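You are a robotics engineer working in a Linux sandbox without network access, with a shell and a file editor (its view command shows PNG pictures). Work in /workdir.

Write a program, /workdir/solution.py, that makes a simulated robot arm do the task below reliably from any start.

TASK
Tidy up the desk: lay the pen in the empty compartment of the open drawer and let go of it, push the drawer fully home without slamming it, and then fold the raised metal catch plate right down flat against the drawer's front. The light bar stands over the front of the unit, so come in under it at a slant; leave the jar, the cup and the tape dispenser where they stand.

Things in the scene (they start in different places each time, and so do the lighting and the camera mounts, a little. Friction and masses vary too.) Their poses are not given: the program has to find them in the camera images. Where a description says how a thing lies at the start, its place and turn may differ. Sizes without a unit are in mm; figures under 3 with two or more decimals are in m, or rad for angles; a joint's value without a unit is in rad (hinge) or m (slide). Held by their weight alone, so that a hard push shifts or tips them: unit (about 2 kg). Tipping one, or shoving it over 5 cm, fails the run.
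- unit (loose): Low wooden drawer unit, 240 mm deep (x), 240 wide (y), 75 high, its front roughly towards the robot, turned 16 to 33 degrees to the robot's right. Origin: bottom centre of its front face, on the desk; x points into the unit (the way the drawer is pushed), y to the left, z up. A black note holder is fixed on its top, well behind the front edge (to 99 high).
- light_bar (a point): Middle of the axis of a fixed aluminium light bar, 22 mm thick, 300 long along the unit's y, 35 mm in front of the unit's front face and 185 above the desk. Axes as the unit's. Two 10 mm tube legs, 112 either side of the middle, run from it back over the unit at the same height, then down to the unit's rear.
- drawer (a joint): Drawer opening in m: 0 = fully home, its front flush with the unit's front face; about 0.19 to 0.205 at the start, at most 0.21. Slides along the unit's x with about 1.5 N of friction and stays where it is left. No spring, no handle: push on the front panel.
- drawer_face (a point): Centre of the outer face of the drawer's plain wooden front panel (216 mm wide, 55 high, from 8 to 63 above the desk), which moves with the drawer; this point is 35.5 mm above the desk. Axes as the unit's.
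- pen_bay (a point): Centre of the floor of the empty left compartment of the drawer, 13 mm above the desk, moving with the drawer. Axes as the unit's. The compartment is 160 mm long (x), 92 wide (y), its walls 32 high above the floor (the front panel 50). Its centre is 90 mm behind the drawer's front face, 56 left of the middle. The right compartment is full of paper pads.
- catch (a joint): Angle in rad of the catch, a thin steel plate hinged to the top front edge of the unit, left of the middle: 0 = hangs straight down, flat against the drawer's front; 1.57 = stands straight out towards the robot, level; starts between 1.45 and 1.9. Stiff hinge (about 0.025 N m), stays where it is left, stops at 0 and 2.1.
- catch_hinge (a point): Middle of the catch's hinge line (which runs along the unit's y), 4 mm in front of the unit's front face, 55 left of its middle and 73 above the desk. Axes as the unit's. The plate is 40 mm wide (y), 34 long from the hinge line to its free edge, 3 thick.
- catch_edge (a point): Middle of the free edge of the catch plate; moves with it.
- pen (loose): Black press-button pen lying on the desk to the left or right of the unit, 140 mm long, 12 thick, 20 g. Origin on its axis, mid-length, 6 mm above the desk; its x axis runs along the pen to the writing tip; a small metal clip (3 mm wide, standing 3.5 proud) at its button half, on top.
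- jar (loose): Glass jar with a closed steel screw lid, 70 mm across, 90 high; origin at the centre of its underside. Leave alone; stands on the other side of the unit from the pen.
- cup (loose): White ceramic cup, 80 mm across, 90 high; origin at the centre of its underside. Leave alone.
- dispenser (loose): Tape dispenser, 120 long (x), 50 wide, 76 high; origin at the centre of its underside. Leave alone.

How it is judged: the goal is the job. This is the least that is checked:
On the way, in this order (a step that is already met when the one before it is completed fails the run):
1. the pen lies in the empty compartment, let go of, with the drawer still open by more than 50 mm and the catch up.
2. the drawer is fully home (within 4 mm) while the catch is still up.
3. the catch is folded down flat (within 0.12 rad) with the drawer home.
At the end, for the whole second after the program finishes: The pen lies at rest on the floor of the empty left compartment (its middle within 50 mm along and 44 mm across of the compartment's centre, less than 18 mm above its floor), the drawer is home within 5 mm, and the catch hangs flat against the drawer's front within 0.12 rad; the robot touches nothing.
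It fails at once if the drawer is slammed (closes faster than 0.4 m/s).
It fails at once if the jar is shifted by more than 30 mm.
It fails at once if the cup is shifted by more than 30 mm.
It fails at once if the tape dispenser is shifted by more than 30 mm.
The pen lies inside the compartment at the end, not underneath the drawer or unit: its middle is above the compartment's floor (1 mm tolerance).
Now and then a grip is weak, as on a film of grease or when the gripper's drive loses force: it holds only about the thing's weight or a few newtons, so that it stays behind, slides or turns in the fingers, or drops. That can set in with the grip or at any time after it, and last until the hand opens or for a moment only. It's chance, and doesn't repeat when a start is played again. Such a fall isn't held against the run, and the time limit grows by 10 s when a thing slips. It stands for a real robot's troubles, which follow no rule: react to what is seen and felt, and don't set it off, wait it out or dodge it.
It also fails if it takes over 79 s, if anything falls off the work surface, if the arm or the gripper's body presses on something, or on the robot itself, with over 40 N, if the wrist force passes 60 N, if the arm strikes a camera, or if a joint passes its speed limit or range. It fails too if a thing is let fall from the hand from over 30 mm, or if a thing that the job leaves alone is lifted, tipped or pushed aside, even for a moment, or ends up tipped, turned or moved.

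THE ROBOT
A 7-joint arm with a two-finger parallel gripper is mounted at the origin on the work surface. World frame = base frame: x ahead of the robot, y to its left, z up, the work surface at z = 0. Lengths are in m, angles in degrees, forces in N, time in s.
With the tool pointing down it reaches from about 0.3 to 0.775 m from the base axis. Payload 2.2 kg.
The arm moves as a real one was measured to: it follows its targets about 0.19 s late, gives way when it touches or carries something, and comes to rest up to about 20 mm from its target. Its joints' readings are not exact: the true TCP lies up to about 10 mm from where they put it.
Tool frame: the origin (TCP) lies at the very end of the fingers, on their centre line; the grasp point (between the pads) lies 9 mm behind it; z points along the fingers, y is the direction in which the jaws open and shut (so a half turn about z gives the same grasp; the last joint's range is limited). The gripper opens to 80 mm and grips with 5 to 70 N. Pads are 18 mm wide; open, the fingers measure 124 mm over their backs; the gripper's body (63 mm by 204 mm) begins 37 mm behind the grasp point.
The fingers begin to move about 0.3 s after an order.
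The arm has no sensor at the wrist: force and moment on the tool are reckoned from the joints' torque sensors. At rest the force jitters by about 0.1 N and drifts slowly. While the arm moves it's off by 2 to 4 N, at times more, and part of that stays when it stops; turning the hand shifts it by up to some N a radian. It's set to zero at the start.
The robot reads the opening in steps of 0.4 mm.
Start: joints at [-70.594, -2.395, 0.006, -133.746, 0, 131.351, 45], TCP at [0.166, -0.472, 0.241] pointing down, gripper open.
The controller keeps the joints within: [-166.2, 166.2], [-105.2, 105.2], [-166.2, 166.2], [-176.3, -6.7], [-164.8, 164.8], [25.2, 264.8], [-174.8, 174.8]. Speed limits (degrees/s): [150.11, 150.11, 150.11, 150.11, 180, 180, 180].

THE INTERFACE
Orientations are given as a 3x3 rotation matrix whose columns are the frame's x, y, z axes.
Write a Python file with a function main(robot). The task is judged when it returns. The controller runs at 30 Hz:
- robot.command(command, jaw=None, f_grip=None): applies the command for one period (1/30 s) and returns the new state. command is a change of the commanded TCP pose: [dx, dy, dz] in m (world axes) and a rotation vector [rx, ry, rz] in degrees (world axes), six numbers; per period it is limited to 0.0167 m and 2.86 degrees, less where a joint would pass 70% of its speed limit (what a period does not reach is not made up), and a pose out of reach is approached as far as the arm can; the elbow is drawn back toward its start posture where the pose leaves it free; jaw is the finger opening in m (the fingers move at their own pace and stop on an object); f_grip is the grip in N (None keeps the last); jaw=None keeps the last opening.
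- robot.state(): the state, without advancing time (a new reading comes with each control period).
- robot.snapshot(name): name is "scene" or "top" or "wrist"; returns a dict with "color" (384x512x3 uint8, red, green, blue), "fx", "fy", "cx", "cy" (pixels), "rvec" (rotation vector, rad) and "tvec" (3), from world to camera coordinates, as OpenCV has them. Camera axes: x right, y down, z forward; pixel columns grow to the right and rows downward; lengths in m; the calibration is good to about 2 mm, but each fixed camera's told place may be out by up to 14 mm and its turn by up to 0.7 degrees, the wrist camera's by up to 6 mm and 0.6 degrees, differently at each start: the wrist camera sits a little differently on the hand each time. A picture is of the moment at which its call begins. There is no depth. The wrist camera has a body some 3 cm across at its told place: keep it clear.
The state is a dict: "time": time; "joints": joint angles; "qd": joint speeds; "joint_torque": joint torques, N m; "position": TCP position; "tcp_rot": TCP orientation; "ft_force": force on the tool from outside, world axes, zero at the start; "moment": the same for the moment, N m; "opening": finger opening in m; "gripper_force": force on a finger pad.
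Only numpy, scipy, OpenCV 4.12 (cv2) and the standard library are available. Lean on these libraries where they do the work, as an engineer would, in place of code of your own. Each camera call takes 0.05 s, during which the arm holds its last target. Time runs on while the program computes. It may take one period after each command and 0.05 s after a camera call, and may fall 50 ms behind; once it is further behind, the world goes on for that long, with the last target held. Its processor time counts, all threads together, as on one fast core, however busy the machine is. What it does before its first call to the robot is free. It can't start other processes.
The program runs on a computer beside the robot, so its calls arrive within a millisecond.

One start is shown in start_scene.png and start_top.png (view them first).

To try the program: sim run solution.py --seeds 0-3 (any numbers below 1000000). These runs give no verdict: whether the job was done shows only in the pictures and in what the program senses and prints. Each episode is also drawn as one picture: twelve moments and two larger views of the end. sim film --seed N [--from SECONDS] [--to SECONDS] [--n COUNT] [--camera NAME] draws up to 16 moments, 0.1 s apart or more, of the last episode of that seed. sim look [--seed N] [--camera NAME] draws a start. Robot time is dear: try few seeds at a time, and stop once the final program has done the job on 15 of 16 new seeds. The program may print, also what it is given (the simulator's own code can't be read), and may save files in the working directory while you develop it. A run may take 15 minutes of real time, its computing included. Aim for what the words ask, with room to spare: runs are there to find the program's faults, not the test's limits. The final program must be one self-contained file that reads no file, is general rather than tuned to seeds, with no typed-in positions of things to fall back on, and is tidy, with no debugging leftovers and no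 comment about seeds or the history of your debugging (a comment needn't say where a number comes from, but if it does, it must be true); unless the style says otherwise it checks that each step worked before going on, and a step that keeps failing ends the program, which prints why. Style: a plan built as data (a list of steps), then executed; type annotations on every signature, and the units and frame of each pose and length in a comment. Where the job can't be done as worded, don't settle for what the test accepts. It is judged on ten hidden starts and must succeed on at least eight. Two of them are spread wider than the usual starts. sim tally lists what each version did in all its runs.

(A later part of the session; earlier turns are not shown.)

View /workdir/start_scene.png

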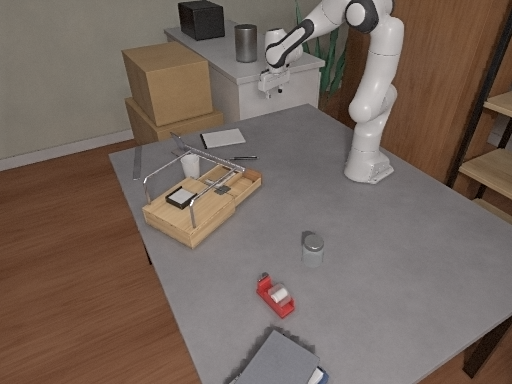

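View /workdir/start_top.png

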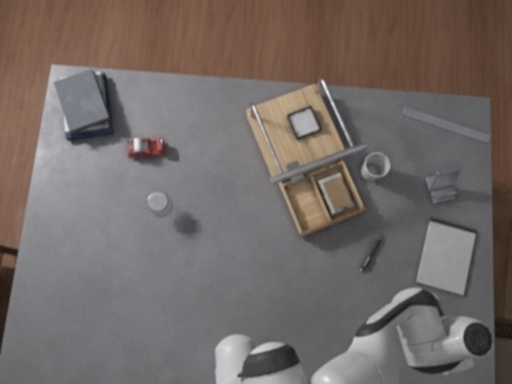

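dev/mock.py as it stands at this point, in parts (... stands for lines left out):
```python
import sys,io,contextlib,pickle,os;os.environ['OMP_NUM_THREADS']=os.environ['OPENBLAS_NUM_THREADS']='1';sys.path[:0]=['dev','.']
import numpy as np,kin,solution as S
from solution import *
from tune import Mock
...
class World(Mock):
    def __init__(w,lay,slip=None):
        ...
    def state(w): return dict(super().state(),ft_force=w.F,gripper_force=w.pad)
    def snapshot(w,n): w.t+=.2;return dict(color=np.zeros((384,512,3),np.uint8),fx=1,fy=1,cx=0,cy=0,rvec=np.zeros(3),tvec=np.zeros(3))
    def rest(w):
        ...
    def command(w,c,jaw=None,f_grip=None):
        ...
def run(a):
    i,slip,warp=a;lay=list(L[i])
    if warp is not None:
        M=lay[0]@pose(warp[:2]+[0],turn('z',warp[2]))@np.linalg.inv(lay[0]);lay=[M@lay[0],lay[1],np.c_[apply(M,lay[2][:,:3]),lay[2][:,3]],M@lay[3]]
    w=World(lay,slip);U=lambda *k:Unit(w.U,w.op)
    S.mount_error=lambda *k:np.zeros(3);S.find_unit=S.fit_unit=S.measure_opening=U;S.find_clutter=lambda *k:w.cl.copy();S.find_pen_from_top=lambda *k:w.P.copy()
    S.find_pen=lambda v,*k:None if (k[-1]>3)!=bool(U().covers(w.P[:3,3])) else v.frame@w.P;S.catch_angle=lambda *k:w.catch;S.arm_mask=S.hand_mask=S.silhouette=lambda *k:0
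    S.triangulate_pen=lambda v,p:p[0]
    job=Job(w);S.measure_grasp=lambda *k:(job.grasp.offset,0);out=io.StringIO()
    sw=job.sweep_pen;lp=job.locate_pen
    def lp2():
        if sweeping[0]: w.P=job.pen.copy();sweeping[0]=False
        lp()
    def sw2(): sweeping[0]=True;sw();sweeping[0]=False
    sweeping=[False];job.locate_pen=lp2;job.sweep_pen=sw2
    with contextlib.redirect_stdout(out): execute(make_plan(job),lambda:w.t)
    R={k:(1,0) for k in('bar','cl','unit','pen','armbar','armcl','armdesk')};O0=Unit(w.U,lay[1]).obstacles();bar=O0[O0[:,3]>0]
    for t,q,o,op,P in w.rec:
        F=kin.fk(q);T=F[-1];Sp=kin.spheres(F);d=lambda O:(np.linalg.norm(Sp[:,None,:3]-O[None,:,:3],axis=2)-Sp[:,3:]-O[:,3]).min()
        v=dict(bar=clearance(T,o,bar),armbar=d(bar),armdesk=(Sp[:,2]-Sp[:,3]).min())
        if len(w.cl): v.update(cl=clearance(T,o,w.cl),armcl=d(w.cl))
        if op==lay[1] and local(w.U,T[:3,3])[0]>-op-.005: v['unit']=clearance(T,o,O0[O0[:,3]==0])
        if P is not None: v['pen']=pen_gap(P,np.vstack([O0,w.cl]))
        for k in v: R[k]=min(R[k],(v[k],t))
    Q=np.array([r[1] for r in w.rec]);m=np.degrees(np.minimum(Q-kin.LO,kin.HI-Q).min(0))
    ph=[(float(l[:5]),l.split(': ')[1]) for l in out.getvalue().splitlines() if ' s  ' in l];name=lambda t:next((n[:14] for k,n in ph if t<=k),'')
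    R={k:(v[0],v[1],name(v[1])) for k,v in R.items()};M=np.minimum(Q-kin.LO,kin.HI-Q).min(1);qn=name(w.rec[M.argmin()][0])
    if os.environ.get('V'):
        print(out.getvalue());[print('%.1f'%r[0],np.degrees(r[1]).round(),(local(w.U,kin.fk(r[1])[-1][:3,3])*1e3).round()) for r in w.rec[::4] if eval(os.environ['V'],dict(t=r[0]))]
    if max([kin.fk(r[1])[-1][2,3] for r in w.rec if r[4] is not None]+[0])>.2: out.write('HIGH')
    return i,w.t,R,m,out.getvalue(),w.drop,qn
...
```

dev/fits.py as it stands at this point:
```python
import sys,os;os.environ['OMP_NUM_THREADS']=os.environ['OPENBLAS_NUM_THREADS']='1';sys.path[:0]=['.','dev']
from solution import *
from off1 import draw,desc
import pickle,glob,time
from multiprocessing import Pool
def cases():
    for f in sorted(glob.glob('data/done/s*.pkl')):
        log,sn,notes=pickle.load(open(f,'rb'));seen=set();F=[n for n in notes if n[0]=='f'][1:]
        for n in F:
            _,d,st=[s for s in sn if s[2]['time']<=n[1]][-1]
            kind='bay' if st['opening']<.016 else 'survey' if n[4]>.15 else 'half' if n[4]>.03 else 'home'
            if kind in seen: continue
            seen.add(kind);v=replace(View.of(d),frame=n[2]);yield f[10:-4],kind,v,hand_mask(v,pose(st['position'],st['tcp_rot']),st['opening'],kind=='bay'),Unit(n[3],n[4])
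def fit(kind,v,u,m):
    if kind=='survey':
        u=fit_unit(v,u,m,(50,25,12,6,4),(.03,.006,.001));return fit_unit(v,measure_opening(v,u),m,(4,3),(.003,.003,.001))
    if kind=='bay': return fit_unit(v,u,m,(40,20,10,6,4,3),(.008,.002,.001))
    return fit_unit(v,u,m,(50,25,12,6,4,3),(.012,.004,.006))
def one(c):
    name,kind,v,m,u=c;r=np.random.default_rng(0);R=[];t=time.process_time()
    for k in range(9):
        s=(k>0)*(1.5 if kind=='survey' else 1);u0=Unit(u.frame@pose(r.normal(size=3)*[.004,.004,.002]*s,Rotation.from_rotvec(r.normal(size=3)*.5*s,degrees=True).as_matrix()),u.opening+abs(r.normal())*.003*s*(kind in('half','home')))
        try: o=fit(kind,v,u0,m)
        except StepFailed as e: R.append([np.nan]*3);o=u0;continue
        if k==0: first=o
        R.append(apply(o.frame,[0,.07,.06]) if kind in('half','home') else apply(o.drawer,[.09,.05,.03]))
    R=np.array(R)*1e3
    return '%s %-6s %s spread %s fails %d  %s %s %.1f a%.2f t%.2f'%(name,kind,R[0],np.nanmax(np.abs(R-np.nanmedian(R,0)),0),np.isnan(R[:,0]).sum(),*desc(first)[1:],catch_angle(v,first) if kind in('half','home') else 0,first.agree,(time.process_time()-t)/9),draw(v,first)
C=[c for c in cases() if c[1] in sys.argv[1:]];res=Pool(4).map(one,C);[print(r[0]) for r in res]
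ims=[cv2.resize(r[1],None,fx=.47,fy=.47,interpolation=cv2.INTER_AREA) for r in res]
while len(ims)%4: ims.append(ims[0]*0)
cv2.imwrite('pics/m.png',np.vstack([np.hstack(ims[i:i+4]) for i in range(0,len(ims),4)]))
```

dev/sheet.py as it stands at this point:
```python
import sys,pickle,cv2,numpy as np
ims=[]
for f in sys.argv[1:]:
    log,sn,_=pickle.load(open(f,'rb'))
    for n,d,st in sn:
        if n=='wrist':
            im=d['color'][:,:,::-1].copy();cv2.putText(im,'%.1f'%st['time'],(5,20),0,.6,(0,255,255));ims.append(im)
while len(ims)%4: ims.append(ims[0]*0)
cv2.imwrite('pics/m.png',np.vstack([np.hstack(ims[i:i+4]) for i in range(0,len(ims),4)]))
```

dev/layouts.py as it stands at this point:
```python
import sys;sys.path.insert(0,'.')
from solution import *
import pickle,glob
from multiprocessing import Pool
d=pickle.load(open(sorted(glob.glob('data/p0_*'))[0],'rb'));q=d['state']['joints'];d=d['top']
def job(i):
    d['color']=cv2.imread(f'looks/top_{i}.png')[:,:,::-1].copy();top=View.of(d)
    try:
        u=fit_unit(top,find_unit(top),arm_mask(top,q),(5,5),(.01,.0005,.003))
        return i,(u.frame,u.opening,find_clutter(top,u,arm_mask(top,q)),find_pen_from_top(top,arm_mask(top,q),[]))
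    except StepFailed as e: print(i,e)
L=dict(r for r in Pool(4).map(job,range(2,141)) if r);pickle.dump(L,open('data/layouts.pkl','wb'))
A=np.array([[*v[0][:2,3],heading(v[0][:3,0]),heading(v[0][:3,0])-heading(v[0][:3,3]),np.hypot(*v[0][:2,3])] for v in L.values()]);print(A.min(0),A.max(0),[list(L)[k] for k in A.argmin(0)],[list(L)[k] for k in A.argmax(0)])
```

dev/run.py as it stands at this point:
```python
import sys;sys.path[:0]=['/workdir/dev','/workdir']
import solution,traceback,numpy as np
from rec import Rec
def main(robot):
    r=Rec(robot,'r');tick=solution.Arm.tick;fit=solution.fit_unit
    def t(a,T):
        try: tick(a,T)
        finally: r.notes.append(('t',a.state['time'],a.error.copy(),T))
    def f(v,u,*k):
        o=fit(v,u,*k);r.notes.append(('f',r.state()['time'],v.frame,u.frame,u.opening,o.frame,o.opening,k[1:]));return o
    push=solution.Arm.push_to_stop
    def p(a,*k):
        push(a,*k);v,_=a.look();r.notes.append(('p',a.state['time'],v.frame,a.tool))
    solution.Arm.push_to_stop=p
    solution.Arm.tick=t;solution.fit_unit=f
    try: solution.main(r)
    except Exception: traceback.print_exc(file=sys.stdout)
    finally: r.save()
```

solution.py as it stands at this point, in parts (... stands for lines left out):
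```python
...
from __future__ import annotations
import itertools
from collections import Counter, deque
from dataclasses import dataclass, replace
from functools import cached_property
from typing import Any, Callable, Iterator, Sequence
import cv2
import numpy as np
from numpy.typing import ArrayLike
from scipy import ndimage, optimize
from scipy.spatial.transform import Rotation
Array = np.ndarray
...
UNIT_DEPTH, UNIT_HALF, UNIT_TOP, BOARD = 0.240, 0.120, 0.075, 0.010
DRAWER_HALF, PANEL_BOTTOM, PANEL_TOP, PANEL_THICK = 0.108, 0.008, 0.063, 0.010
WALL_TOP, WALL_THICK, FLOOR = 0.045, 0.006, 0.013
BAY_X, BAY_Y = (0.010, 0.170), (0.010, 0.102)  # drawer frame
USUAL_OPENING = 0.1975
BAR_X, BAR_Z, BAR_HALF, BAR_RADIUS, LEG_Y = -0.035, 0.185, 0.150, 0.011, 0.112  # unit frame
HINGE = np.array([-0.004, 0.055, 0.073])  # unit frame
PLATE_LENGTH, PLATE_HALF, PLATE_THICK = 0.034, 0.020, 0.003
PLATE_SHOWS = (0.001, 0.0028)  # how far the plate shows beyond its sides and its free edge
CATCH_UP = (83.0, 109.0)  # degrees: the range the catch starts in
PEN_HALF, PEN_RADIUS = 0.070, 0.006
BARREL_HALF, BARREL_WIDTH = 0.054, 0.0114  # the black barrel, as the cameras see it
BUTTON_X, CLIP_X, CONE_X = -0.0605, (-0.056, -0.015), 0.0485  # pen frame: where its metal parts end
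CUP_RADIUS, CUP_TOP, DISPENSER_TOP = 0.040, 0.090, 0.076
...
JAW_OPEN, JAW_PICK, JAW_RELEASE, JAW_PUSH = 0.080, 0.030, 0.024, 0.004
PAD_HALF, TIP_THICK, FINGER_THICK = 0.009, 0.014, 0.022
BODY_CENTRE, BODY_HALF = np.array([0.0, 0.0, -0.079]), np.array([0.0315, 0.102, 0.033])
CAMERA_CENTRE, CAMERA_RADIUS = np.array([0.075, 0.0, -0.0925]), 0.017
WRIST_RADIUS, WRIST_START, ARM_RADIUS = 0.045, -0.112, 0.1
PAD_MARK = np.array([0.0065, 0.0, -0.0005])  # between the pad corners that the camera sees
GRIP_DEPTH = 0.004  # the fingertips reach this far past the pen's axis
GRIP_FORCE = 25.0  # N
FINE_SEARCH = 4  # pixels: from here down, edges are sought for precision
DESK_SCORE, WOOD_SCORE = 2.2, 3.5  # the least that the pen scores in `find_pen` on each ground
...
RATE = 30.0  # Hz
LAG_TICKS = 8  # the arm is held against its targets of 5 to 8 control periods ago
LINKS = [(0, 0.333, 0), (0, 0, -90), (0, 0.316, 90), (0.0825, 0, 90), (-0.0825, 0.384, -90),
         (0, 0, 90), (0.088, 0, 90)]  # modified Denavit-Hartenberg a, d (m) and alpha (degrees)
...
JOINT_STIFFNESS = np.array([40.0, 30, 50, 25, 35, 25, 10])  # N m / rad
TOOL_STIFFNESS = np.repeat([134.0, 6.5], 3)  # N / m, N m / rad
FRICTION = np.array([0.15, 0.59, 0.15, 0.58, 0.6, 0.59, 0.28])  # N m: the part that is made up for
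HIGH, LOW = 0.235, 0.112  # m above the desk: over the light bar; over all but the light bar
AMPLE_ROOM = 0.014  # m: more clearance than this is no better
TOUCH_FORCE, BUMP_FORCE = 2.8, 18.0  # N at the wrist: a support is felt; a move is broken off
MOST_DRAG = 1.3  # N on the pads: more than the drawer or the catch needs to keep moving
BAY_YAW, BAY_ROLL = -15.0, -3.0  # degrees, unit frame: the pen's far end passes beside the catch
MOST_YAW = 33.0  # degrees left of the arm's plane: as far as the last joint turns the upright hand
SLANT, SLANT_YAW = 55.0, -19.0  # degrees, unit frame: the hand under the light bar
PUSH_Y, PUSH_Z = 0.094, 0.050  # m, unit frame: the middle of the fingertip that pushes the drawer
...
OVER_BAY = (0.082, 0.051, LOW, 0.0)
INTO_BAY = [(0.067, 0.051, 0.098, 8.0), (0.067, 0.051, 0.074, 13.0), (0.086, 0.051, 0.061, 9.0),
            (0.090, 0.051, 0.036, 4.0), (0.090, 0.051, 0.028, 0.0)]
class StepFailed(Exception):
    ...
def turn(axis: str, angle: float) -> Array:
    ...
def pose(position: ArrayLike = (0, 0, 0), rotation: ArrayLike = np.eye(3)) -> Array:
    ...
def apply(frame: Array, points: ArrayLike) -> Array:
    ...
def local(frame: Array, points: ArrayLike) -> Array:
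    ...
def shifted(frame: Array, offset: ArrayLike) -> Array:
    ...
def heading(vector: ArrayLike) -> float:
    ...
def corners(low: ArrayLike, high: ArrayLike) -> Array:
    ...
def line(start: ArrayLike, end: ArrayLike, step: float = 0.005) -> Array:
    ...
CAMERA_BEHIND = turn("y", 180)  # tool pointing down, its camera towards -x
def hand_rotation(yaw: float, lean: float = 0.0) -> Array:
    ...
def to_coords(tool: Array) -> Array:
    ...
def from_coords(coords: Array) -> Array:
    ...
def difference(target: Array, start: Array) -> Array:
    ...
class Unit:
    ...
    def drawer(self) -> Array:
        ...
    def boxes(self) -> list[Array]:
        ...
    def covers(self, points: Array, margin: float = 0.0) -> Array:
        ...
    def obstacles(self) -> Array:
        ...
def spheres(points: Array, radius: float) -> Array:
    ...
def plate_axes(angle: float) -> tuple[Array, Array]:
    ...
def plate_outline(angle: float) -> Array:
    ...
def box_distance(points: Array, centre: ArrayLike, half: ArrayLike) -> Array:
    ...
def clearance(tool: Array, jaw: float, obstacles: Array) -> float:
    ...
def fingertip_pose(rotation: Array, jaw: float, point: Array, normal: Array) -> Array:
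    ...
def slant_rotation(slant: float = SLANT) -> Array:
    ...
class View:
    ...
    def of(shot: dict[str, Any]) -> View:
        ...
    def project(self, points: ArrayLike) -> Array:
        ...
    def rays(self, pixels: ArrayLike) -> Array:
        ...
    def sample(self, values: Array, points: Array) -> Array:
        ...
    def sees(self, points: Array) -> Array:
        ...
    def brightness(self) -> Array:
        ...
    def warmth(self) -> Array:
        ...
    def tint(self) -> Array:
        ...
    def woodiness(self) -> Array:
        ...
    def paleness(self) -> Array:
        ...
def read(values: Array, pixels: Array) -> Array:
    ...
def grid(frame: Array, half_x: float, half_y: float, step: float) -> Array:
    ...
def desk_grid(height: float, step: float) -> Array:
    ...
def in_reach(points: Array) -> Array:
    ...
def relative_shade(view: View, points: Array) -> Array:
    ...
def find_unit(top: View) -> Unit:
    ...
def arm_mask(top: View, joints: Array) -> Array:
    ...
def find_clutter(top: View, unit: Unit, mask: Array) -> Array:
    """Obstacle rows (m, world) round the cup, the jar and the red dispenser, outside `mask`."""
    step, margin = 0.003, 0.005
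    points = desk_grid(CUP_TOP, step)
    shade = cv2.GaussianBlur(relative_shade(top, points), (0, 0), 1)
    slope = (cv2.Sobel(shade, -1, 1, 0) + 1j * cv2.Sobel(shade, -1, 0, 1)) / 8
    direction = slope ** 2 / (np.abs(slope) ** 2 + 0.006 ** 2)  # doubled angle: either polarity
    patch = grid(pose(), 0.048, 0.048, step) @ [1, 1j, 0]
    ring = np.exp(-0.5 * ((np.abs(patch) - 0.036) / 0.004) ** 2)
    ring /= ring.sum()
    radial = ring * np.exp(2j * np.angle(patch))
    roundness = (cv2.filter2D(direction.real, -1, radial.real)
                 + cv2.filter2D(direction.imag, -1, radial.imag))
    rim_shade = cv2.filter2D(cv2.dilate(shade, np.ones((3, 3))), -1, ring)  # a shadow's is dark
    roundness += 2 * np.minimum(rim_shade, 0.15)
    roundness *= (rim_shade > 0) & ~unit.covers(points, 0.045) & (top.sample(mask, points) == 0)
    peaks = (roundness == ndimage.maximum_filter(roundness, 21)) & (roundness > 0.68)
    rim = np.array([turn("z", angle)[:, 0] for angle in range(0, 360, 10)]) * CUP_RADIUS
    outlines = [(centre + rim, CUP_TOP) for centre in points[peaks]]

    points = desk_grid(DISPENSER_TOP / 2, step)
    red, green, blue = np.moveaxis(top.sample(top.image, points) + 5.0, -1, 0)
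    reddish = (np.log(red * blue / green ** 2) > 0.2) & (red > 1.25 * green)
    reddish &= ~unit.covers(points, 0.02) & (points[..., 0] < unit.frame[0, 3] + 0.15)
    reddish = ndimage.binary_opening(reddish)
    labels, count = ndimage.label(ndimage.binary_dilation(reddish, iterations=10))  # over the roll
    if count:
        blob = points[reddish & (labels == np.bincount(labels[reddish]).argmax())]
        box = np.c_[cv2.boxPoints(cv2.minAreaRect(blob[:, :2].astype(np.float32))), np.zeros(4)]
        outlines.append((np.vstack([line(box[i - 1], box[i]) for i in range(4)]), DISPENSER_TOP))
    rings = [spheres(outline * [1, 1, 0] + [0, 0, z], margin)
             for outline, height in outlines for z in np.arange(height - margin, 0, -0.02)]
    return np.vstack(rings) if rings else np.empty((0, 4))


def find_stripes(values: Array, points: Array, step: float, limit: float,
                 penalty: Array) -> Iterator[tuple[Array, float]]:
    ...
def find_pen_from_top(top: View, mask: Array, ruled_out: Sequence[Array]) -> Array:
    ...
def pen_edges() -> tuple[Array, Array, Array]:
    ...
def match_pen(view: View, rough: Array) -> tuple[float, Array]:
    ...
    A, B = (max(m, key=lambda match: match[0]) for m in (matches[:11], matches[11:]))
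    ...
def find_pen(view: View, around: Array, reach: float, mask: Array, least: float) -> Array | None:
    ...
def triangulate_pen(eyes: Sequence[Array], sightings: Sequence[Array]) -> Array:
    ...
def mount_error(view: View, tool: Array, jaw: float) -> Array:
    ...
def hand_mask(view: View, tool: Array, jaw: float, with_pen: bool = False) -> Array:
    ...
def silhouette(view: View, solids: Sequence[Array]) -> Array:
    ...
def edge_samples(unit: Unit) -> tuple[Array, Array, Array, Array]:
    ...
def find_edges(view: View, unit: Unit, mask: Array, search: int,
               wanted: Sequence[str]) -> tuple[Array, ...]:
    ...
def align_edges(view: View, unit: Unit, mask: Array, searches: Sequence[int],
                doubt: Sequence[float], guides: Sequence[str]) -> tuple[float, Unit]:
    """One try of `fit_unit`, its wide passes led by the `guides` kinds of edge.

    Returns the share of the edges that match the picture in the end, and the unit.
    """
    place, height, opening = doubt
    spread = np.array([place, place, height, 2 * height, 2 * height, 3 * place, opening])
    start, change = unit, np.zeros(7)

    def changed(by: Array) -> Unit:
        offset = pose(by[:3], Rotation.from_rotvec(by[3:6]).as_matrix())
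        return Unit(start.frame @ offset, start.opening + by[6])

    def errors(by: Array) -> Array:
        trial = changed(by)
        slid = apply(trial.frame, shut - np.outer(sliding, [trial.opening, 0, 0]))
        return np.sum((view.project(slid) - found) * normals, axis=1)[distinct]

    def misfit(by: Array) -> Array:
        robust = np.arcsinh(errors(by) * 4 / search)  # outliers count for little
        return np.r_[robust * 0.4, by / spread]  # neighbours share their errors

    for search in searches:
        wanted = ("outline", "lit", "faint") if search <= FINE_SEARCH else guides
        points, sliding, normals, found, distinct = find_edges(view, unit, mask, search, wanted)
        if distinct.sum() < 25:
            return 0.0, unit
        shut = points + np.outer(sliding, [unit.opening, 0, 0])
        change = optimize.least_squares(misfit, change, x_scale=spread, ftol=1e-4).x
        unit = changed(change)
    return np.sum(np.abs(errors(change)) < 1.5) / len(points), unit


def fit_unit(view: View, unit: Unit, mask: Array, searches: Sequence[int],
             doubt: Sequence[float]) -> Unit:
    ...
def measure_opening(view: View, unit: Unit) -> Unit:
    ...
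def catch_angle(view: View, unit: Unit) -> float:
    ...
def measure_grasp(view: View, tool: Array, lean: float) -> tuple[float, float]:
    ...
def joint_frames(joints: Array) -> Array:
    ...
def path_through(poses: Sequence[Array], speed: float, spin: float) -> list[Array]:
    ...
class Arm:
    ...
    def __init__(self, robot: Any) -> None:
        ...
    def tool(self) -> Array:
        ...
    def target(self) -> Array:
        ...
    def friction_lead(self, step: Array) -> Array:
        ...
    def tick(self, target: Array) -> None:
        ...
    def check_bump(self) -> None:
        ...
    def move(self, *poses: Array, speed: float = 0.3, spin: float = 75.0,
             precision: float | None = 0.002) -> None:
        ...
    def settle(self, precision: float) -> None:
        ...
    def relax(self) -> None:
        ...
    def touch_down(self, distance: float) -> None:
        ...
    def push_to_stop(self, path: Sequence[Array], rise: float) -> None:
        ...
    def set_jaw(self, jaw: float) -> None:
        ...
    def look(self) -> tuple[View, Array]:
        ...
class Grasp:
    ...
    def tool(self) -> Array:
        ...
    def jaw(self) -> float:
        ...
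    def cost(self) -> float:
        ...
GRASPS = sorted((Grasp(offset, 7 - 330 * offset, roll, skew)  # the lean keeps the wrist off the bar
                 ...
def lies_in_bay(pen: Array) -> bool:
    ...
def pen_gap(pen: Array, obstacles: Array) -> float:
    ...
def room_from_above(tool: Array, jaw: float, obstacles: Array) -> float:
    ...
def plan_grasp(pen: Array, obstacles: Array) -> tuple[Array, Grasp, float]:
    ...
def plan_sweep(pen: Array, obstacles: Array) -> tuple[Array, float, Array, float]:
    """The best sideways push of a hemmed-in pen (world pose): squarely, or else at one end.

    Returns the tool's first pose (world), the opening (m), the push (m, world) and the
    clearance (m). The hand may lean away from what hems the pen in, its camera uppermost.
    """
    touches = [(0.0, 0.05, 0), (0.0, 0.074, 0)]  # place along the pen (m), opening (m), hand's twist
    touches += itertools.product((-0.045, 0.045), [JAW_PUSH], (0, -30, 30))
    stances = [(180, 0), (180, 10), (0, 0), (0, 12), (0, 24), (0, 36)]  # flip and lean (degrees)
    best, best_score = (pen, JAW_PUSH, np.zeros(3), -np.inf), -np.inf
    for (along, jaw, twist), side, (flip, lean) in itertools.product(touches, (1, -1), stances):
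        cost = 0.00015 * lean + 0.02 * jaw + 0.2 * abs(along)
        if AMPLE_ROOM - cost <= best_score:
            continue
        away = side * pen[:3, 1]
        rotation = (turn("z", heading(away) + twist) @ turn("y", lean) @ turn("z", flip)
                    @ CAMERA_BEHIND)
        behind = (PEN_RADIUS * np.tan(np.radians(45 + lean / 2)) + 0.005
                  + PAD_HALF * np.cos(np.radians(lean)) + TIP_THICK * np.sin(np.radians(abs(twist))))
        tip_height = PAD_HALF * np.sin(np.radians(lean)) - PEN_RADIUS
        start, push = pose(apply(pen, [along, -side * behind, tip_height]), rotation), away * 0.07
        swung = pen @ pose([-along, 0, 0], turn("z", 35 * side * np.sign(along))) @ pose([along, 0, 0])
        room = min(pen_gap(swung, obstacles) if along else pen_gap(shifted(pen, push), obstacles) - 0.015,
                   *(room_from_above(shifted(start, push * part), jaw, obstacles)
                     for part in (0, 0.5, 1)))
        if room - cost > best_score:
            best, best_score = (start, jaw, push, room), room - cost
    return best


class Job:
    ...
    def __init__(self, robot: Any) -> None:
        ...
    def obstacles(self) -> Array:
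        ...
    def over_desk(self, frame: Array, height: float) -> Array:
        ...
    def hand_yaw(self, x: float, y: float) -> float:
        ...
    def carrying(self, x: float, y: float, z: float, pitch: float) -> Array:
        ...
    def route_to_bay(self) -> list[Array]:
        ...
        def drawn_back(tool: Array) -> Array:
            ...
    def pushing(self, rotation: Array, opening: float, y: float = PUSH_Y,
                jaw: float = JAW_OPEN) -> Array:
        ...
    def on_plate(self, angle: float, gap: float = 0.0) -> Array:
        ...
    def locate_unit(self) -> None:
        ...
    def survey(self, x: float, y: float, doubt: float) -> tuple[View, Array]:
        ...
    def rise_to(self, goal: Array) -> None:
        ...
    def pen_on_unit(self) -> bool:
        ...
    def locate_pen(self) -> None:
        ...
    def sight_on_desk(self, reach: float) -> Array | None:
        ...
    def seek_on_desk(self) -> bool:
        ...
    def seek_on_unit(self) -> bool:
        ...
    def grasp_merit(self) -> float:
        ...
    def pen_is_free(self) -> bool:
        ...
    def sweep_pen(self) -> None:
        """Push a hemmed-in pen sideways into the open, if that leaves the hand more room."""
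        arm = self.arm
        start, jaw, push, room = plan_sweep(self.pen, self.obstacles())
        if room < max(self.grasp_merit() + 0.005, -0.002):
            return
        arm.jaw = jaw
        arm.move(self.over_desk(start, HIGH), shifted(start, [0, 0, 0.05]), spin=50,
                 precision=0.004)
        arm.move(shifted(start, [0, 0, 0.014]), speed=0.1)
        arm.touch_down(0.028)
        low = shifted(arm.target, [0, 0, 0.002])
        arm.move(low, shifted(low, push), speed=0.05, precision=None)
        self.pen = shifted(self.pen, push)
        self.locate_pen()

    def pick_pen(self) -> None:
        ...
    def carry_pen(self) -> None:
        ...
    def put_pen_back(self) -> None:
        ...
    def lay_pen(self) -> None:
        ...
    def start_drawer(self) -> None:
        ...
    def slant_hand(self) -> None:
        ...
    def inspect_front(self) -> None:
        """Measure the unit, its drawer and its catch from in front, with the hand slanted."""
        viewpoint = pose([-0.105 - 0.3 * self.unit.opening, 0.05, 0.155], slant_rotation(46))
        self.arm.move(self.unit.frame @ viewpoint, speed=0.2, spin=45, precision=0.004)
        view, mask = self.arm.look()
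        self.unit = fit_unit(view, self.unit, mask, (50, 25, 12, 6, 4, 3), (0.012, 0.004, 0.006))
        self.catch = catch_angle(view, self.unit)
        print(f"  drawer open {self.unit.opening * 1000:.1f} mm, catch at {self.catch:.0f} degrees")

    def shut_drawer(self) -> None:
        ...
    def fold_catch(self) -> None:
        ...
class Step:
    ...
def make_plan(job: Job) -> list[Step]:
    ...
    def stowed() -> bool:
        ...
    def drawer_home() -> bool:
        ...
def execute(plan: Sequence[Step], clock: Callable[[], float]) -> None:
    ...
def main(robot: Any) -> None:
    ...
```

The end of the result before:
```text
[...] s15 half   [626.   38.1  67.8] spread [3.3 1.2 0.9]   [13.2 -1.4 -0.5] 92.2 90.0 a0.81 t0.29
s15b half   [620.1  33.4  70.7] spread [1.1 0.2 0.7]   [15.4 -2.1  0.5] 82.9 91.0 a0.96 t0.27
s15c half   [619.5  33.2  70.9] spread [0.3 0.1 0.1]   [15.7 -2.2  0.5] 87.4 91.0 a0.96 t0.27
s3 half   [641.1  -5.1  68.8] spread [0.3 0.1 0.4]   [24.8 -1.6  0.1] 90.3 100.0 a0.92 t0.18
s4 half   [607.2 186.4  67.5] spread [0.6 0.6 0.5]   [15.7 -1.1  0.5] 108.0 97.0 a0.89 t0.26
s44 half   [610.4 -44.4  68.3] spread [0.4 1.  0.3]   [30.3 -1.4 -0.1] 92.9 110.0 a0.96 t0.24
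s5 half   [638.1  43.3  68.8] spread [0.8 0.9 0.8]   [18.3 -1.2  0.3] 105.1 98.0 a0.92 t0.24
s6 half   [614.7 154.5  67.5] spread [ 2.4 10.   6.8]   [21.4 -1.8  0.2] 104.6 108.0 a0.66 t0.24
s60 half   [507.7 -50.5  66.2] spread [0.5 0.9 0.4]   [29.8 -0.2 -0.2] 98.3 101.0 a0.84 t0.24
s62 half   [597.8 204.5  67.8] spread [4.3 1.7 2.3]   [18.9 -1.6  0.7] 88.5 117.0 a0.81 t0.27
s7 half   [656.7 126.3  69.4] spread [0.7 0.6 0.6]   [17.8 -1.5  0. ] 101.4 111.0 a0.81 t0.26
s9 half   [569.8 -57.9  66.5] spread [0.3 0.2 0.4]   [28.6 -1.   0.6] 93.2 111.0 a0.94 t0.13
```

```bash
cd /workdir && sed -i 's/height, 2 \* height, 2 \* height, 3 \* place/height, 4 * height, 4 * height, 3 * place/; s/(0.012, 0.004, 0.006))/(0.015, 0.005, 0.008))/' solution.py && sed -i 's/(.012,.004,.006)/(.015,.005,.008)/' dev/fits.py && python3 dev/fits.py survey bay home | sed 's/fails 0//' | awk -F'spread' '{split($2,a,/[][ ]+/); if (a[2]>1.5||a[3]>1.5||a[4]>2.5||$0~/fails/||$0~/s62/) print}'; python3 dev/fits.py half | sed 's/fails 0//'; python3 - <<'E'
s=open('/workdir/dev/mock.py').read()
s=s.replace("S.triangulate_pen=lambda v,p:p[0]","S.triangulate_pen=lambda v,p:p[0]")
open('/workdir/dev/mock.py','w').write(s)
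import sys;sys.path[:0]=['/workdir']
from solution import *
import pickle,time
L=pickle.load(open('/workdir/data/layouts.pkl','rb'))
for i in (3,4,15,71,81,113,122,129):
    U,o,cl,p=L[i];O=np.vstack([Unit(U,o).obstacles(),cl]);t=time.process_time();a,j,b,r=plan_sweep(p,O);print(i,round(r*1e3),j,(local(p,a[:3,3])*1e3).round(),round(np.degrees(np.arccos(-a[2,2]))),round(time.process_time()-t,2))
E
```

```text
s15c bay    [518.3 -24.1  37. ] spread [0.2 0.7 3.3]   [15.3 -0.9 -1. ] 200.0 0.0 a0.96 t0.18
s62 survey [507.7 132.5  39.9] spread [0.  0.3 1.5]   [18.9 -1.8  1.6] 190.0 0.0 a0.90 t0.33
s62 bay    [503.3 142.2  34.4] spread [0.3 0.3 1.1]   [19.1 -2.3 -0.7] 181.5 0.0 a0.79 t0.21
s62 home   [599.9 207.3  68.8] spread [0.7 1.2 3.3]   [19.  -0.7  1.4] 1.4 106.0 a0.87 t0.23
s15 half   [626.2  32.4  69.3] spread [0.9 0.5 0.2]   [15.5 -2.6  0.8] 90.6 89.0 a0.88 t0.30
s15b half   [618.9  33.1  70.9] spread [0.2 0.  0.9]   [15.5 -2.2  0.6] 81.8 92.0 a0.95 t0.16
s15c half   [618.7  32.9  71.4] spread [0.2 0.  0. ]   [15.8 -2.4  0.7] 86.9 91.0 a0.96 t0.15
s3 half   [640.3  -5.6  69.9] spread [0.2 0.1 0.1]   [25.1 -2.1  0.5] 90.1 99.0 a0.95 t0.15
s4 half   [605.6 184.9  68.5] spread [0.1 0.1 0.1]   [16.5 -1.6  1.1] 106.4 98.0 a0.87 t0.29
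s44 half   [609.2 -47.3  69.4] spread [0.3 0.5 0.5]   [31.7 -1.9  0.5] 91.3 110.0 a0.98 t0.20
s5 half   [636.4  41.3  70.2] spread [0.2 0.2 0.2]   [19.4 -1.7  1.1] 103.7 98.0 a0.95 t0.29
s6 half   [615.  154.2  69.1] spread [ 9.  11.3  3.9]   [21.4 -1.9  0.8] 104.7 106.0 a0.67 t0.30
s60 half   [508.8 -55.3  68.1] spread [0.6 1.3 0.9]   [32.  -1.5  1.2] 96.7 102.0 a0.99 t0.22
s62 half   [597.3 204.3  70.1] spread [1.8 0.7 0.5]   [19.6 -2.2  1.4] 89.9 114.0 a0.80 t0.28
s7 half   [654.9 124.3  70.8] spread [0.2 0.2 0.5]   [18.8 -2.   0.7] 100.1 111.0 a0.78 t0.30
s9 half   [569.2 -58.3  67.2] spread [0.1 0.1 0.1]   [28.7 -1.3  0.9] 92.8 111.0 a0.95 t0.11
3 14 0.004 [-45.  20.  -6.] 0 0.12
4 5 0.004 [-45. -21.  -4.] 10 0.39
15 12 0.05 [ -0. -22.  -2.] 24 0.06
71 1 0.074 [  0. -24.  -1.] 36 0.3
81 14 0.004 [-45. -31.  -1.] 36 0.37
113 2 0.004 [-45. -28.  -4.] 12 0.46
122 3 0.004 [ 45. -22.  -2.] 24 0.45
129 14 0.05 [  0. -21.  -4.] 12 0.04
```

```bash
cd /workdir && python3 - <<'E'
s=open('solution.py').read()
def rep(a,b,n=1):
    global s
    assert s.count(a)==n,(s.count(a),a)
    s=s.replace(a,b)
rep("cost = 0.00015 * lean + 0.02 * jaw + 0.2 * abs(along)","cost = 0.0001 * lean + 0.01 * jaw + 0.1 * abs(along)")
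open('solution.py','w').write(s)
import sys;sys.path[:0]=['/workdir']
from solution import *
import pickle,time
L=pickle.load(open('/workdir/data/layouts.pkl','rb'))
for i in (15,71,81,62,118):
    U,o,cl,p=L[i];O=np.vstack([Unit(U,o).obstacles(),cl]);a,j,b,r=plan_sweep(p,O);print(i,round(r*1e3),j,(local(p,a[:3,3])*1e3).round(),round(np.degrees(np.arccos(-a[2,2]))))
U,o,cl,p=L[71];print((local(p,cl[cl[:,2]>.08,:3].mean(0))*1e3).round())
E
sim run dev/run.py --seeds 71,81
```

```text
15 12 0.05 [ -0. -22.  -2.] 24
71 5 0.004 [-45. -29.  -2.] 24
81 14 0.004 [-45. -31.  -1.] 36
62 14 0.05 [  0. -24.  -1.] 36
118 14 0.05 [  0. -20.  -6.] 0
[  6. -68.  79.]
seed 71: ran (72.4 s, 2.73 s of it while the program computed)
  peaks (forces smoothed over 0.04 s; joint_speed as a share of its limit): {'wrist_N': 8.56, 'joint_speed': 0.49}
  printed:
      5.2 s  done: find the unit
       pen score 2.63 (1.52) / 4.25 (2.21) total 2.95 [590. 287.]
      9.7 s  done: find the pen
       pen score 3.84 (2.64) / 4.45 (2.58) total 3.54 [564. 271.]
     23.7 s  done: make room round the pen
       Grasp(offset=0.025, lean=-1.25, roll=0, skew=13) 13
       pen score 3.84 (2.71) / 4.33 (2.44) total 3.35 [562. 272.]
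     29.7 s  done: grip the pen
       held 27.8 3.2
       room 7.8
     36.8 s  done: carry the pen
     42.1 s  done: lay the pen in the bay
       pen score 5.74 (4.04) / 5.00 (3.52) total 5.24 [95. 50.]
       pen score 5.74 (3.99) / 4.61 (3.13) total 5.19 [95. 50.]
       pen [[157.0, 34.0, 16.0], [34.0, 67.0, 16.0]]
     46.8 s  done: see the pen lie in the bay
     51.6 s  done: push the drawer half way
     54.4 s  done: slant the hand
      drawer open 90.2 mm, catch at 89 degrees
     56.0 s  done: see the catch stand up
       felt [ 1.   0.1 -0.6]
      drawer open 1.5 mm, catch at 88 degrees
     64.0 s  done: push the drawer home
       felt [ 0.  -0.6  1.7]
      drawer open 1.6 mm, catch at -1 degrees
     71.0 s  done: fold the catch
    The desk is tidy.
    /workdir/data/r_3262568.pkl
seed 81: ran (21.78 s, 8.68 s of it while the program computed)
  peaks (forces smoothed over 0.04 s; joint_speed as a share of its limit): {'wrist_N': 0.89, 'joint_speed': 0.39}
  printed:
      6.6 s  done: find the unit
       pen score 2.39 (1.60) / 2.69 (1.40) total 2.47 [ 642. -439.]
       pen score 5.06 (3.22) / 4.45 (2.70) total 4.15 [ 597. -374.]
     12.2 s  done: find the pen
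     13.3 s  done: make room round the pen
       Grasp(offset=0.016, lean=1.7199999999999998, roll=-8, skew=0) -15
     13.5 s  failed: grip the pen: there is no room for the hand round the pen
       pen score 2.28 (1.52) / 2.54 (1.36) total 2.43 [ 642. -438.]
       pen score 5.25 (3.17) / 4.70 (2.72) total 4.08 [ 598. -374.]
     14.8 s  done: find the pen
     15.6 s  done: make room round the pen
       Grasp(offset=0.016, lean=1.7199999999999998, roll=-8, skew=0) -15
     15.7 s  failed: grip the pen: there is no room for the hand round the pen
       pen score 2.26 (1.50) / 2.50 (1.36) total 2.43 [ 643. -440.]
       pen score 5.30 (3.23) / 4.50 (2.62) total 4.15 [ 598. -374.]
     16.9 s  done: find the pen
     18.1 s  done: make room round the pen
       Grasp(offset=0.016, lean=1.7199999999999998, roll=-8, skew=0) -15
     18.3 s  failed: grip the pen: there is no room for the hand round the pen
       pen score 2.29 (1.50) / 2.56 (1.38) total 2.45 [ 643. -440.]
       pen score 5.30 (3.23) / 4.35 (2.49) total 4.14 [ 598. -374.]
     19.4 s  done: find the pen
     20.3 s  done: make room round the pen
       Grasp(offset=0.016, lean=1.7199999999999998, roll=-8, skew=0) -15
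     20.5 s  failed: grip the pen: there is no room for the hand round the pen
    Giving up: 'grip the pen' has failed 4 times.
    /workdir/data/r_2786435.pkl
seed 71 drawn, picture: /workdir/pics/film_22_71.png
seed 81 drawn, picture: /workdir/pics/film_22_81.png
2 run
```

```bash
cd /workdir && mv data/r_3262568.pkl data/done/s71.pkl; mv data/r_2786435.pkl data/done/t81.pkl; cat > dev/clut.py <<'E'
import sys;sys.path[:0]=['.','dev']
from solution import *
import pickle
ims=[]
for f in sys.argv[1:]:
    log,sn,notes=pickle.load(open(f,'rb'));F=[n for n in notes if n[0]=='f'];_,d,st=[s for s in sn if s[0]=='top'][0];top=View.of(d);rough=Unit(F[0][5],F[0][6])
    n=[n for n in F if n[1]<7.5][-1];u=Unit(n[5],n[6]);top=replace(top,frame=shifted(top.frame,(u.drawer[:3,3]-rough.drawer[:3,3])*[1,1,0]));h=arm_mask(top,st['joints']);cl=find_clutter(top,u,h);p0=find_pen_from_top(top,h,[])
    W=[(View.of(d),pose(s['position'],s['tcp_rot']),s['opening'],s['time']) for k,d,s in sn if k=='wrist'];m=mount_error(*W[0][:3]);v,T,j,t=[w for w in W if w[3]>n[1]+.3][0];v=replace(v,frame=shifted(v.frame,T[:3,:3]@m))
    p=find_pen(v,np.r_[p0[:2,3],u.frame[2,3]+.006],.18,hand_mask(v,T,j),2.2);miss=p[:3,1]@(p-p0)[:3,3];print('miss',local(p,p0[:3,3])*1e3,'shift',(u.drawer[:3,3]-rough.drawer[:3,3])*1e3,'z',u.frame[2,3]);cl[:,:3]+=p[:3,1]*miss
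    im=cv2.resize(v.image[:,:,::-1],None,fx=1.25,fy=1.25)
    for x,z in zip(v.project(cl[:,:3]),cl[:,2]):
        if z>.068 or z<.015: cv2.circle(im,tuple((x*1.25).round().astype(int)),1,(255,0,255) if z>.05 else (0,255,0),-1)
    ims.append(im);O=np.vstack([u.obstacles(),cl]);a,j,b,r=plan_sweep(p,O);print(round(r*1e3),j,(local(p,a[:3,3])*1e3).round(),round(np.degrees(np.arccos(-a[2,2]))))
cv2.imwrite('pics/m.png',np.hstack(ims))
E
python3 dev/clut.py data/done/t81.pkl data/done/s71.pkl data/done/s62.pkl
```

View /workdir/pics/m.png

```text
   pen score 2.39 (1.60) / 2.69 (1.40) total 2.47 [ 642. -439.]
   pen score 5.06 (3.22) / 4.45 (2.70) total 4.15 [ 597. -374.]
miss [ 3.04589144  4.17000469 -4.95788868] shift [22.84950768 -0.71600155  4.31822642] z 0.00495788868008604
-25 0.05 [-0. 20. -6.] 0
   pen score 2.63 (1.52) / 4.25 (2.21) total 2.95 [590. 287.]
miss [-16.10956699  -3.6179413   -7.00564356] shift [14.06297524 -5.27854939  6.40955162] z 0.007005643561938049
14 0.004 [45. 29. -2.] 24
   pen score 5.00 (3.14) / 3.74 (2.40) total 4.14 [532. 406.]
miss [-9.63491943  6.1170522  -8.909877  ] shift [29.44428865  1.0943923   3.58415259] z 0.008909876997353001
14 0.05 [ -0. -22.  -2.] 24
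```

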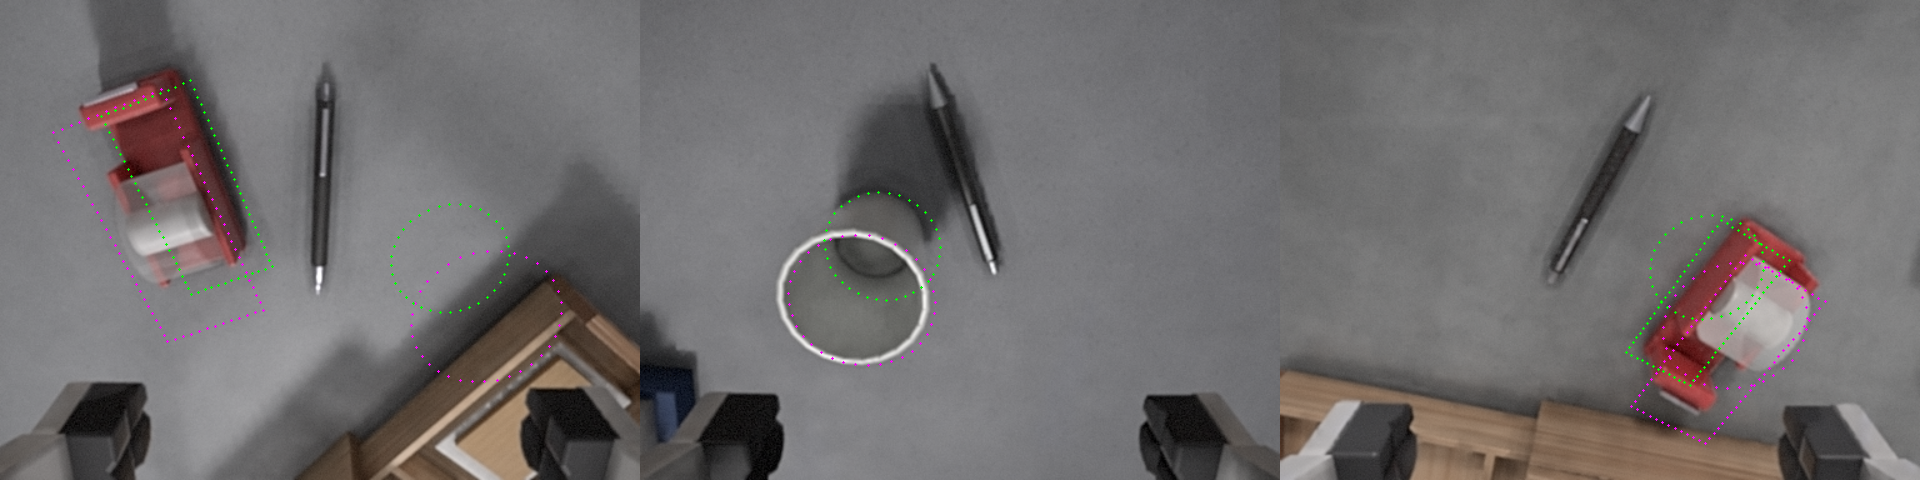

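```bash
cd /workdir && cat > dev/rings.py <<'E'
import sys,os;os.environ['OMP_NUM_THREADS']=os.environ['OPENBLAS_NUM_THREADS']='1';sys.path.insert(0,'.')
import solution,inspect
from solution import *
import pickle,glob
from multiprocessing import Pool
src=inspect.getsource(find_clutter);src=src[:src.index('    rim = np.array')]+'    return points[peaks],roundness[peaks],rim_shade[peaks]\n';exec(src.replace('find_clutter','rings'))
L=pickle.load(open('data/layouts.pkl','rb'));d=pickle.load(open(sorted(glob.glob('data/p0_*'))[0],'rb'));q=d['state']['joints'];d=d['top']
def job(i):
    U,o,cl,p=L[i];d['color']=cv2.imread(f'looks/top_{i}.png')[:,:,::-1].copy();top=View.of(d);P,R,S=rings(top,Unit(U,o),arm_mask(top,q))
    side=np.sign(p[1,3]-U[1,3]+.07);disp=cl[np.abs(cl[:,2]-.071)<.002,:3].mean(0);ds=np.sign(local(U,disp)[1]);out=[]
    for k in np.argsort(-R):
        if np.sign(local(U,P[k])[1])==side and in_reach(P[k]*.93): out.append((i,'cup' if ds!=side and not out else 'phantom',R[k],S[k],np.linalg.norm((P[k]-p[:3,3])[:2]),np.linalg.norm((P[k]-disp)[:2])))
    return out
A=sum(Pool(4).map(job,L),[]);c=np.array([a[2:4] for a in A if a[1]=='cup']);print(len(c),np.sort(c[:,0])[:12].round(2),np.median(c[:,0]),np.sort(c[:,1])[:12].round(2))
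for a in A:
    if a[1]!='cup' and a[4]<.3: print(a[0],np.round(a[2:],2),end='; ')
E
python3 dev/rings.py
```

```text
66 [0.77 0.81 0.83 0.84 0.85 0.86 0.87 0.88 0.92 0.92 0.93 0.93] 1.0461323 [0.03 0.07 0.09 0.09 0.1  0.1  0.1  0.1  0.1  0.11 0.11 0.11]
12 [0.7  0.29 0.28 0.94]; 27 [0.69 0.05 0.24 0.02]; 29 [0.68 0.02 0.22 0.05]; 34 [0.7  0.04 0.26 0.03]; 39 [0.71 0.02 0.2  0.05]; 51 [0.73 0.05 0.26 0.03]; 58 [0.68 0.26 0.27 1.02]; 62 [0.74 0.08 0.09 0.03]; 64 [0.78 0.14 0.21 0.12]; 68 [0.7  0.18 0.29 0.21]; 80 [0.7  0.29 0.22 0.96]; 81 [0.69 0.31 0.3  0.32]; 88 [0.7  0.15 0.21 0.15]; 99 [0.71 0.02 0.29 0.05]; 110 [0.7  0.33 0.29 0.98]; 113 [0.7  0.15 0.3  0.18]; 121 [0.77 0.15 0.27 0.89]; 133 [0.76 0.05 0.25 0.03]; 135 [0.76 0.15 0.12 0.75];
```

```bash
cd /workdir && python3 - <<'E'
s=open('solution.py').read()
def rep(a,b,n=1):
    global s
    assert s.count(a)==n,(s.count(a),a)
    s=s.replace(a,b)
rep("(roundness > 0.68)","(roundness > 0.75)")
rep('''        outlines.append((np.vstack([line(box[i - 1], box[i]) for i in range(4)]), DISPENSER_TOP))
''','''        outlines = [(ring, height) for ring, height in outlines  # less the roll of tape
                    if np.linalg.norm((ring.mean(axis=0) - box.mean(axis=0))[:2]) > 0.055]
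        outlines.append((np.vstack([line(box[i - 1], box[i]) for i in range(4)]), DISPENSER_TOP))
''')
rep('''        arm.move(self.over_desk(start, HIGH), shifted(start, [0, 0, 0.05]), spin=50,
''','''        arm.move(self.over_desk(start, HIGH), shifted(start, [0, 0, 0.05]), spin=65,
''')
open('solution.py','w').write(s)
t='''import sys;sys.path[:0]=['/workdir/dev','/workdir']
import solution,run,numpy as np
def main(robot):
    st=dict(n=0);init=solution.Job.__init__;tick=solution.Arm.tick
    def i(j,r): init(j,r);st['job']=j
    def t(a,T):
        if a.holding and st['n']==0:
            x,y,z=solution.local(st['job'].unit.drawer,a.tool[:3,3])
            if COND: st['n']=1;print('DROP',round(a.state['time'],1),np.round([x,y,z],3))
        if 0<st['n']<9: st['n']+=1;a.jaw=.018 if st['n']<8 else 0.
        tick(a,T)
    solution.Job.__init__=i;solution.Arm.tick=t;run.main(robot)
'''
open('dev/drop_a.py','w').write(t.replace('COND','z>.09 and abs(y)<.2 and x>-.03'))
open('dev/drop_b.py','w').write(t.replace('COND','z>.09 and abs(y-.05)<.1 and x>-.02'))
E
sim run dev/drop_a.py --seeds 10,11; sim run dev/drop_b.py --seeds 12
```

```text
seed 10: stopped at 79.00 s: out of time (79.0 s, 9.32 s of it while the program computed)
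  peaks (forces smoothed over 0.04 s; joint_speed as a share of its limit): {'wrist_N': 9.66, 'joint_speed': 0.41}
  printed:
      5.8 s  done: find the unit
       pen score 4.86 (3.40) / 4.16 (2.84) total 4.40 [ 433. -237.]
      8.2 s  done: find the pen
       Grasp(offset=0.007, lean=4.6899999999999995, roll=0, skew=0) 14
       pen score 4.68 (3.01) / 3.98 (2.62) total 4.10 [ 435. -233.]
     13.7 s  done: grip the pen
    DROP 16.0 [-0.028 -0.039  0.108]
     16.6 s  failed: carry the pen: the pen slipped out of the fingers
       pen score 4.50 (2.70) / 4.65 (2.55) total 3.66 [38. 14.]
       pen score 3.19 (1.78) / 3.68 (1.91) total 2.53 [ -9. -17.]
       pen score 5.41 (2.89) / 3.80 (2.58) total 3.92 [28. 11.]
       pen [[-12.0, 45.0, 81.0], [88.0, -20.0, 34.0]]
     21.0 s  done: find the pen
     21.9 s  done: make room round the pen
       Grasp(offset=0.007, lean=4.6899999999999995, roll=0, skew=0) 1
     22.2 s  failed: grip the pen: there is no room for the hand round the pen
       pen score 4.61 (2.65) / 4.50 (2.58) total 3.75 [30. 20.]
       pen score 3.15 (1.82) / 3.86 (1.93) total 2.57 [ -9. -18.]
       pen score 5.28 (2.81) / 3.64 (2.47) total 3.86 [28. 11.]
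       pen [[80.0, -14.0, 38.0], [-20.0, 50.0, 85.0]]
     25.3 s  done: find the pen
     25.9 s  done: make room round the pen
       Grasp(offset=0.007, lean=4.6899999999999995, roll=0, skew=0) 1
     26.4 s  failed: grip the pen: there is no room for the hand round the pen
       pen score 4.70 (2.73) / 4.51 (2.64) total 3.84 [30. 20.]
       pen score 3.26 (1.85) / 3.80 (1.95) total 2.59 [ -9. -18.]
       pen score 5.33 (2.81) / 3.69 (2.51) total 3.84 [28. 11.]
       pen [[80.0, -15.0, 37.0], [-20.0, 50.0, 85.0]]
     29.7 s  done: find the pen
     30.6 s  done: make room round the pen
       Grasp(offset=0.007, lean=4.6899999999999995, roll=0, skew=0) 1
     39.3 s  done: grip the pen
       held 9.0 -11.2
     45.3 s  failed: carry the pen: the pen has slid or turned in the fingers
       pen score 5.32 (3.12) / 4.95 (3.04) total 4.24 [47. 18.]
       pen score 5.62 (3.29) / 4.01 (2.63) total 4.38 [41. 12.]
       pen [[92.0, -24.0, 47.0], [-4.0, 57.0, 72.0]]
     58.3 s  done: find the pen
       Grasp(offset=0.007, lean=4.6899999999999995, roll=0, skew=0) 3
     64.1 s  done: grip the pen
       held -0.6 0.3
       room 9.1
     66.9 s  done: carry the pen
     72.1 s  done: lay the pen in the bay
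       pen score 5.46 (3.68) / 4.66 (3.26) total 4.88 [87. 50.]
       pen score 5.58 (3.75) / 4.70 (3.29) total 4.94 [87. 50.]
       pen [[149.0, 33.0, 19.0], [25.0, 66.0, 19.0]]
     77.0 s  done: see the pen lie in the bay
    /workdir/data/r_5004580.pkl
seed 11: ran (65.9 s, 3.52 s of it while the program computed)
  peaks (forces smoothed over 0.04 s; joint_speed as a share of its limit): {'wrist_N': 9.59, 'joint_speed': 0.46}
  printed:
      5.0 s  done: find the unit
       pen score 3.53 (2.38) / 5.40 (3.18) total 4.28 [544. 191.]
      7.4 s  done: find the pen
       Grasp(offset=0.007, lean=4.6899999999999995, roll=0, skew=0) 14
       pen score 3.22 (2.34) / 5.25 (3.16) total 4.29 [541. 195.]
     13.1 s  done: grip the pen
    DROP 15.9 [0.018 0.198 0.117]
     16.6 s  failed: carry the pen: the pen slipped out of the fingers
       pen score 4.15 (2.96) / 4.47 (3.00) total 4.16 [57. 66.]
       pen score 4.08 (2.82) / 4.36 (2.64) total 3.84 [59. 69.]
       pen [[16.0, 105.0, 55.0], [98.0, 16.0, 14.0]]
     21.2 s  done: find the pen
     22.1 s  done: make room round the pen
       Grasp(offset=0.007, lean=4.6899999999999995, roll=0, skew=26) 2
     28.1 s  done: grip the pen
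       held 1.1 -6.2
       room 8.7
     30.8 s  done: carry the pen
     36.1 s  done: lay the pen in the bay
       pen score 4.50 (3.29) / 5.58 (3.77) total 4.93 [88. 50.]
       pen score 4.72 (3.38) / 5.87 (3.89) total 5.06 [89. 50.]
       pen [[27.0, 70.0, 10.0], [148.0, 31.0, 27.0]]
     40.9 s  done: see the pen lie in the bay
     45.7 s  done: push the drawer half way
     48.5 s  done: slant the hand
      drawer open 89.2 mm, catch at 112 degrees
     49.8 s  done: see the catch stand up
       felt [-1.6  0.3 -1.5]
      drawer open 1.8 mm, catch at 108 degrees
     57.4 s  done: push the drawer home
       felt [-1.1 -1.5  2.5]
      drawer open 1.6 mm, catch at 0 degrees
     64.5 s  done: fold the catch
    The desk is tidy.
    /workdir/data/r_4797549.pkl
seed 10 drawn, picture: /workdir/pics/film_24_10.png
seed 11 drawn, picture: /workdir/pics/film_24_11.png
2 run
seed 12: ran (44.3 s, 1.63 s of it while the program computed)
  peaks (forces smoothed over 0.04 s; joint_speed as a share of its limit): {'wrist_N': 10.78, 'joint_speed': 0.46}
  printed:
      5.0 s  done: find the unit
       pen score 4.96 (3.17) / 4.02 (2.64) total 4.03 [ 376. -244.]
      7.2 s  done: find the pen
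       Grasp(offset=0.007, lean=4.6899999999999995, roll=0, skew=0) 14
       pen score 4.67 (2.83) / 3.55 (2.29) total 3.64 [ 379. -239.]
     12.6 s  done: grip the pen
    DROP 14.8 [-0.019 -0.021  0.109]
     15.5 s  failed: carry the pen: the pen slipped out of the fingers
       pen score 6.21 (4.54) / 4.55 (2.97) total 5.73 [73. 47.]
       pen score 6.71 (4.64) / 5.01 (3.27) total 5.78 [73. 47.]
       pen [[130.0, 17.0, 22.0], [16.0, 76.0, 22.0]]
     19.8 s  done: find the pen
     24.6 s  done: push the drawer half way
     27.4 s  done: slant the hand
      drawer open 88.1 mm, catch at 92 degrees
     29.0 s  done: see the catch stand up
       felt [-3.9 -0.3 -1.4]
      drawer open 0.2 mm, catch at 90 degrees
     36.4 s  done: push the drawer home
       felt [-3.1 -0.7  2. ]
      drawer open 0.1 mm, catch at 0 degrees
     43.0 s  done: fold the catch
    The desk is tidy.
    /workdir/data/r_5508366.pkl
seed 12 drawn, picture: /workdir/pics/film_25_12.png
1 run
```

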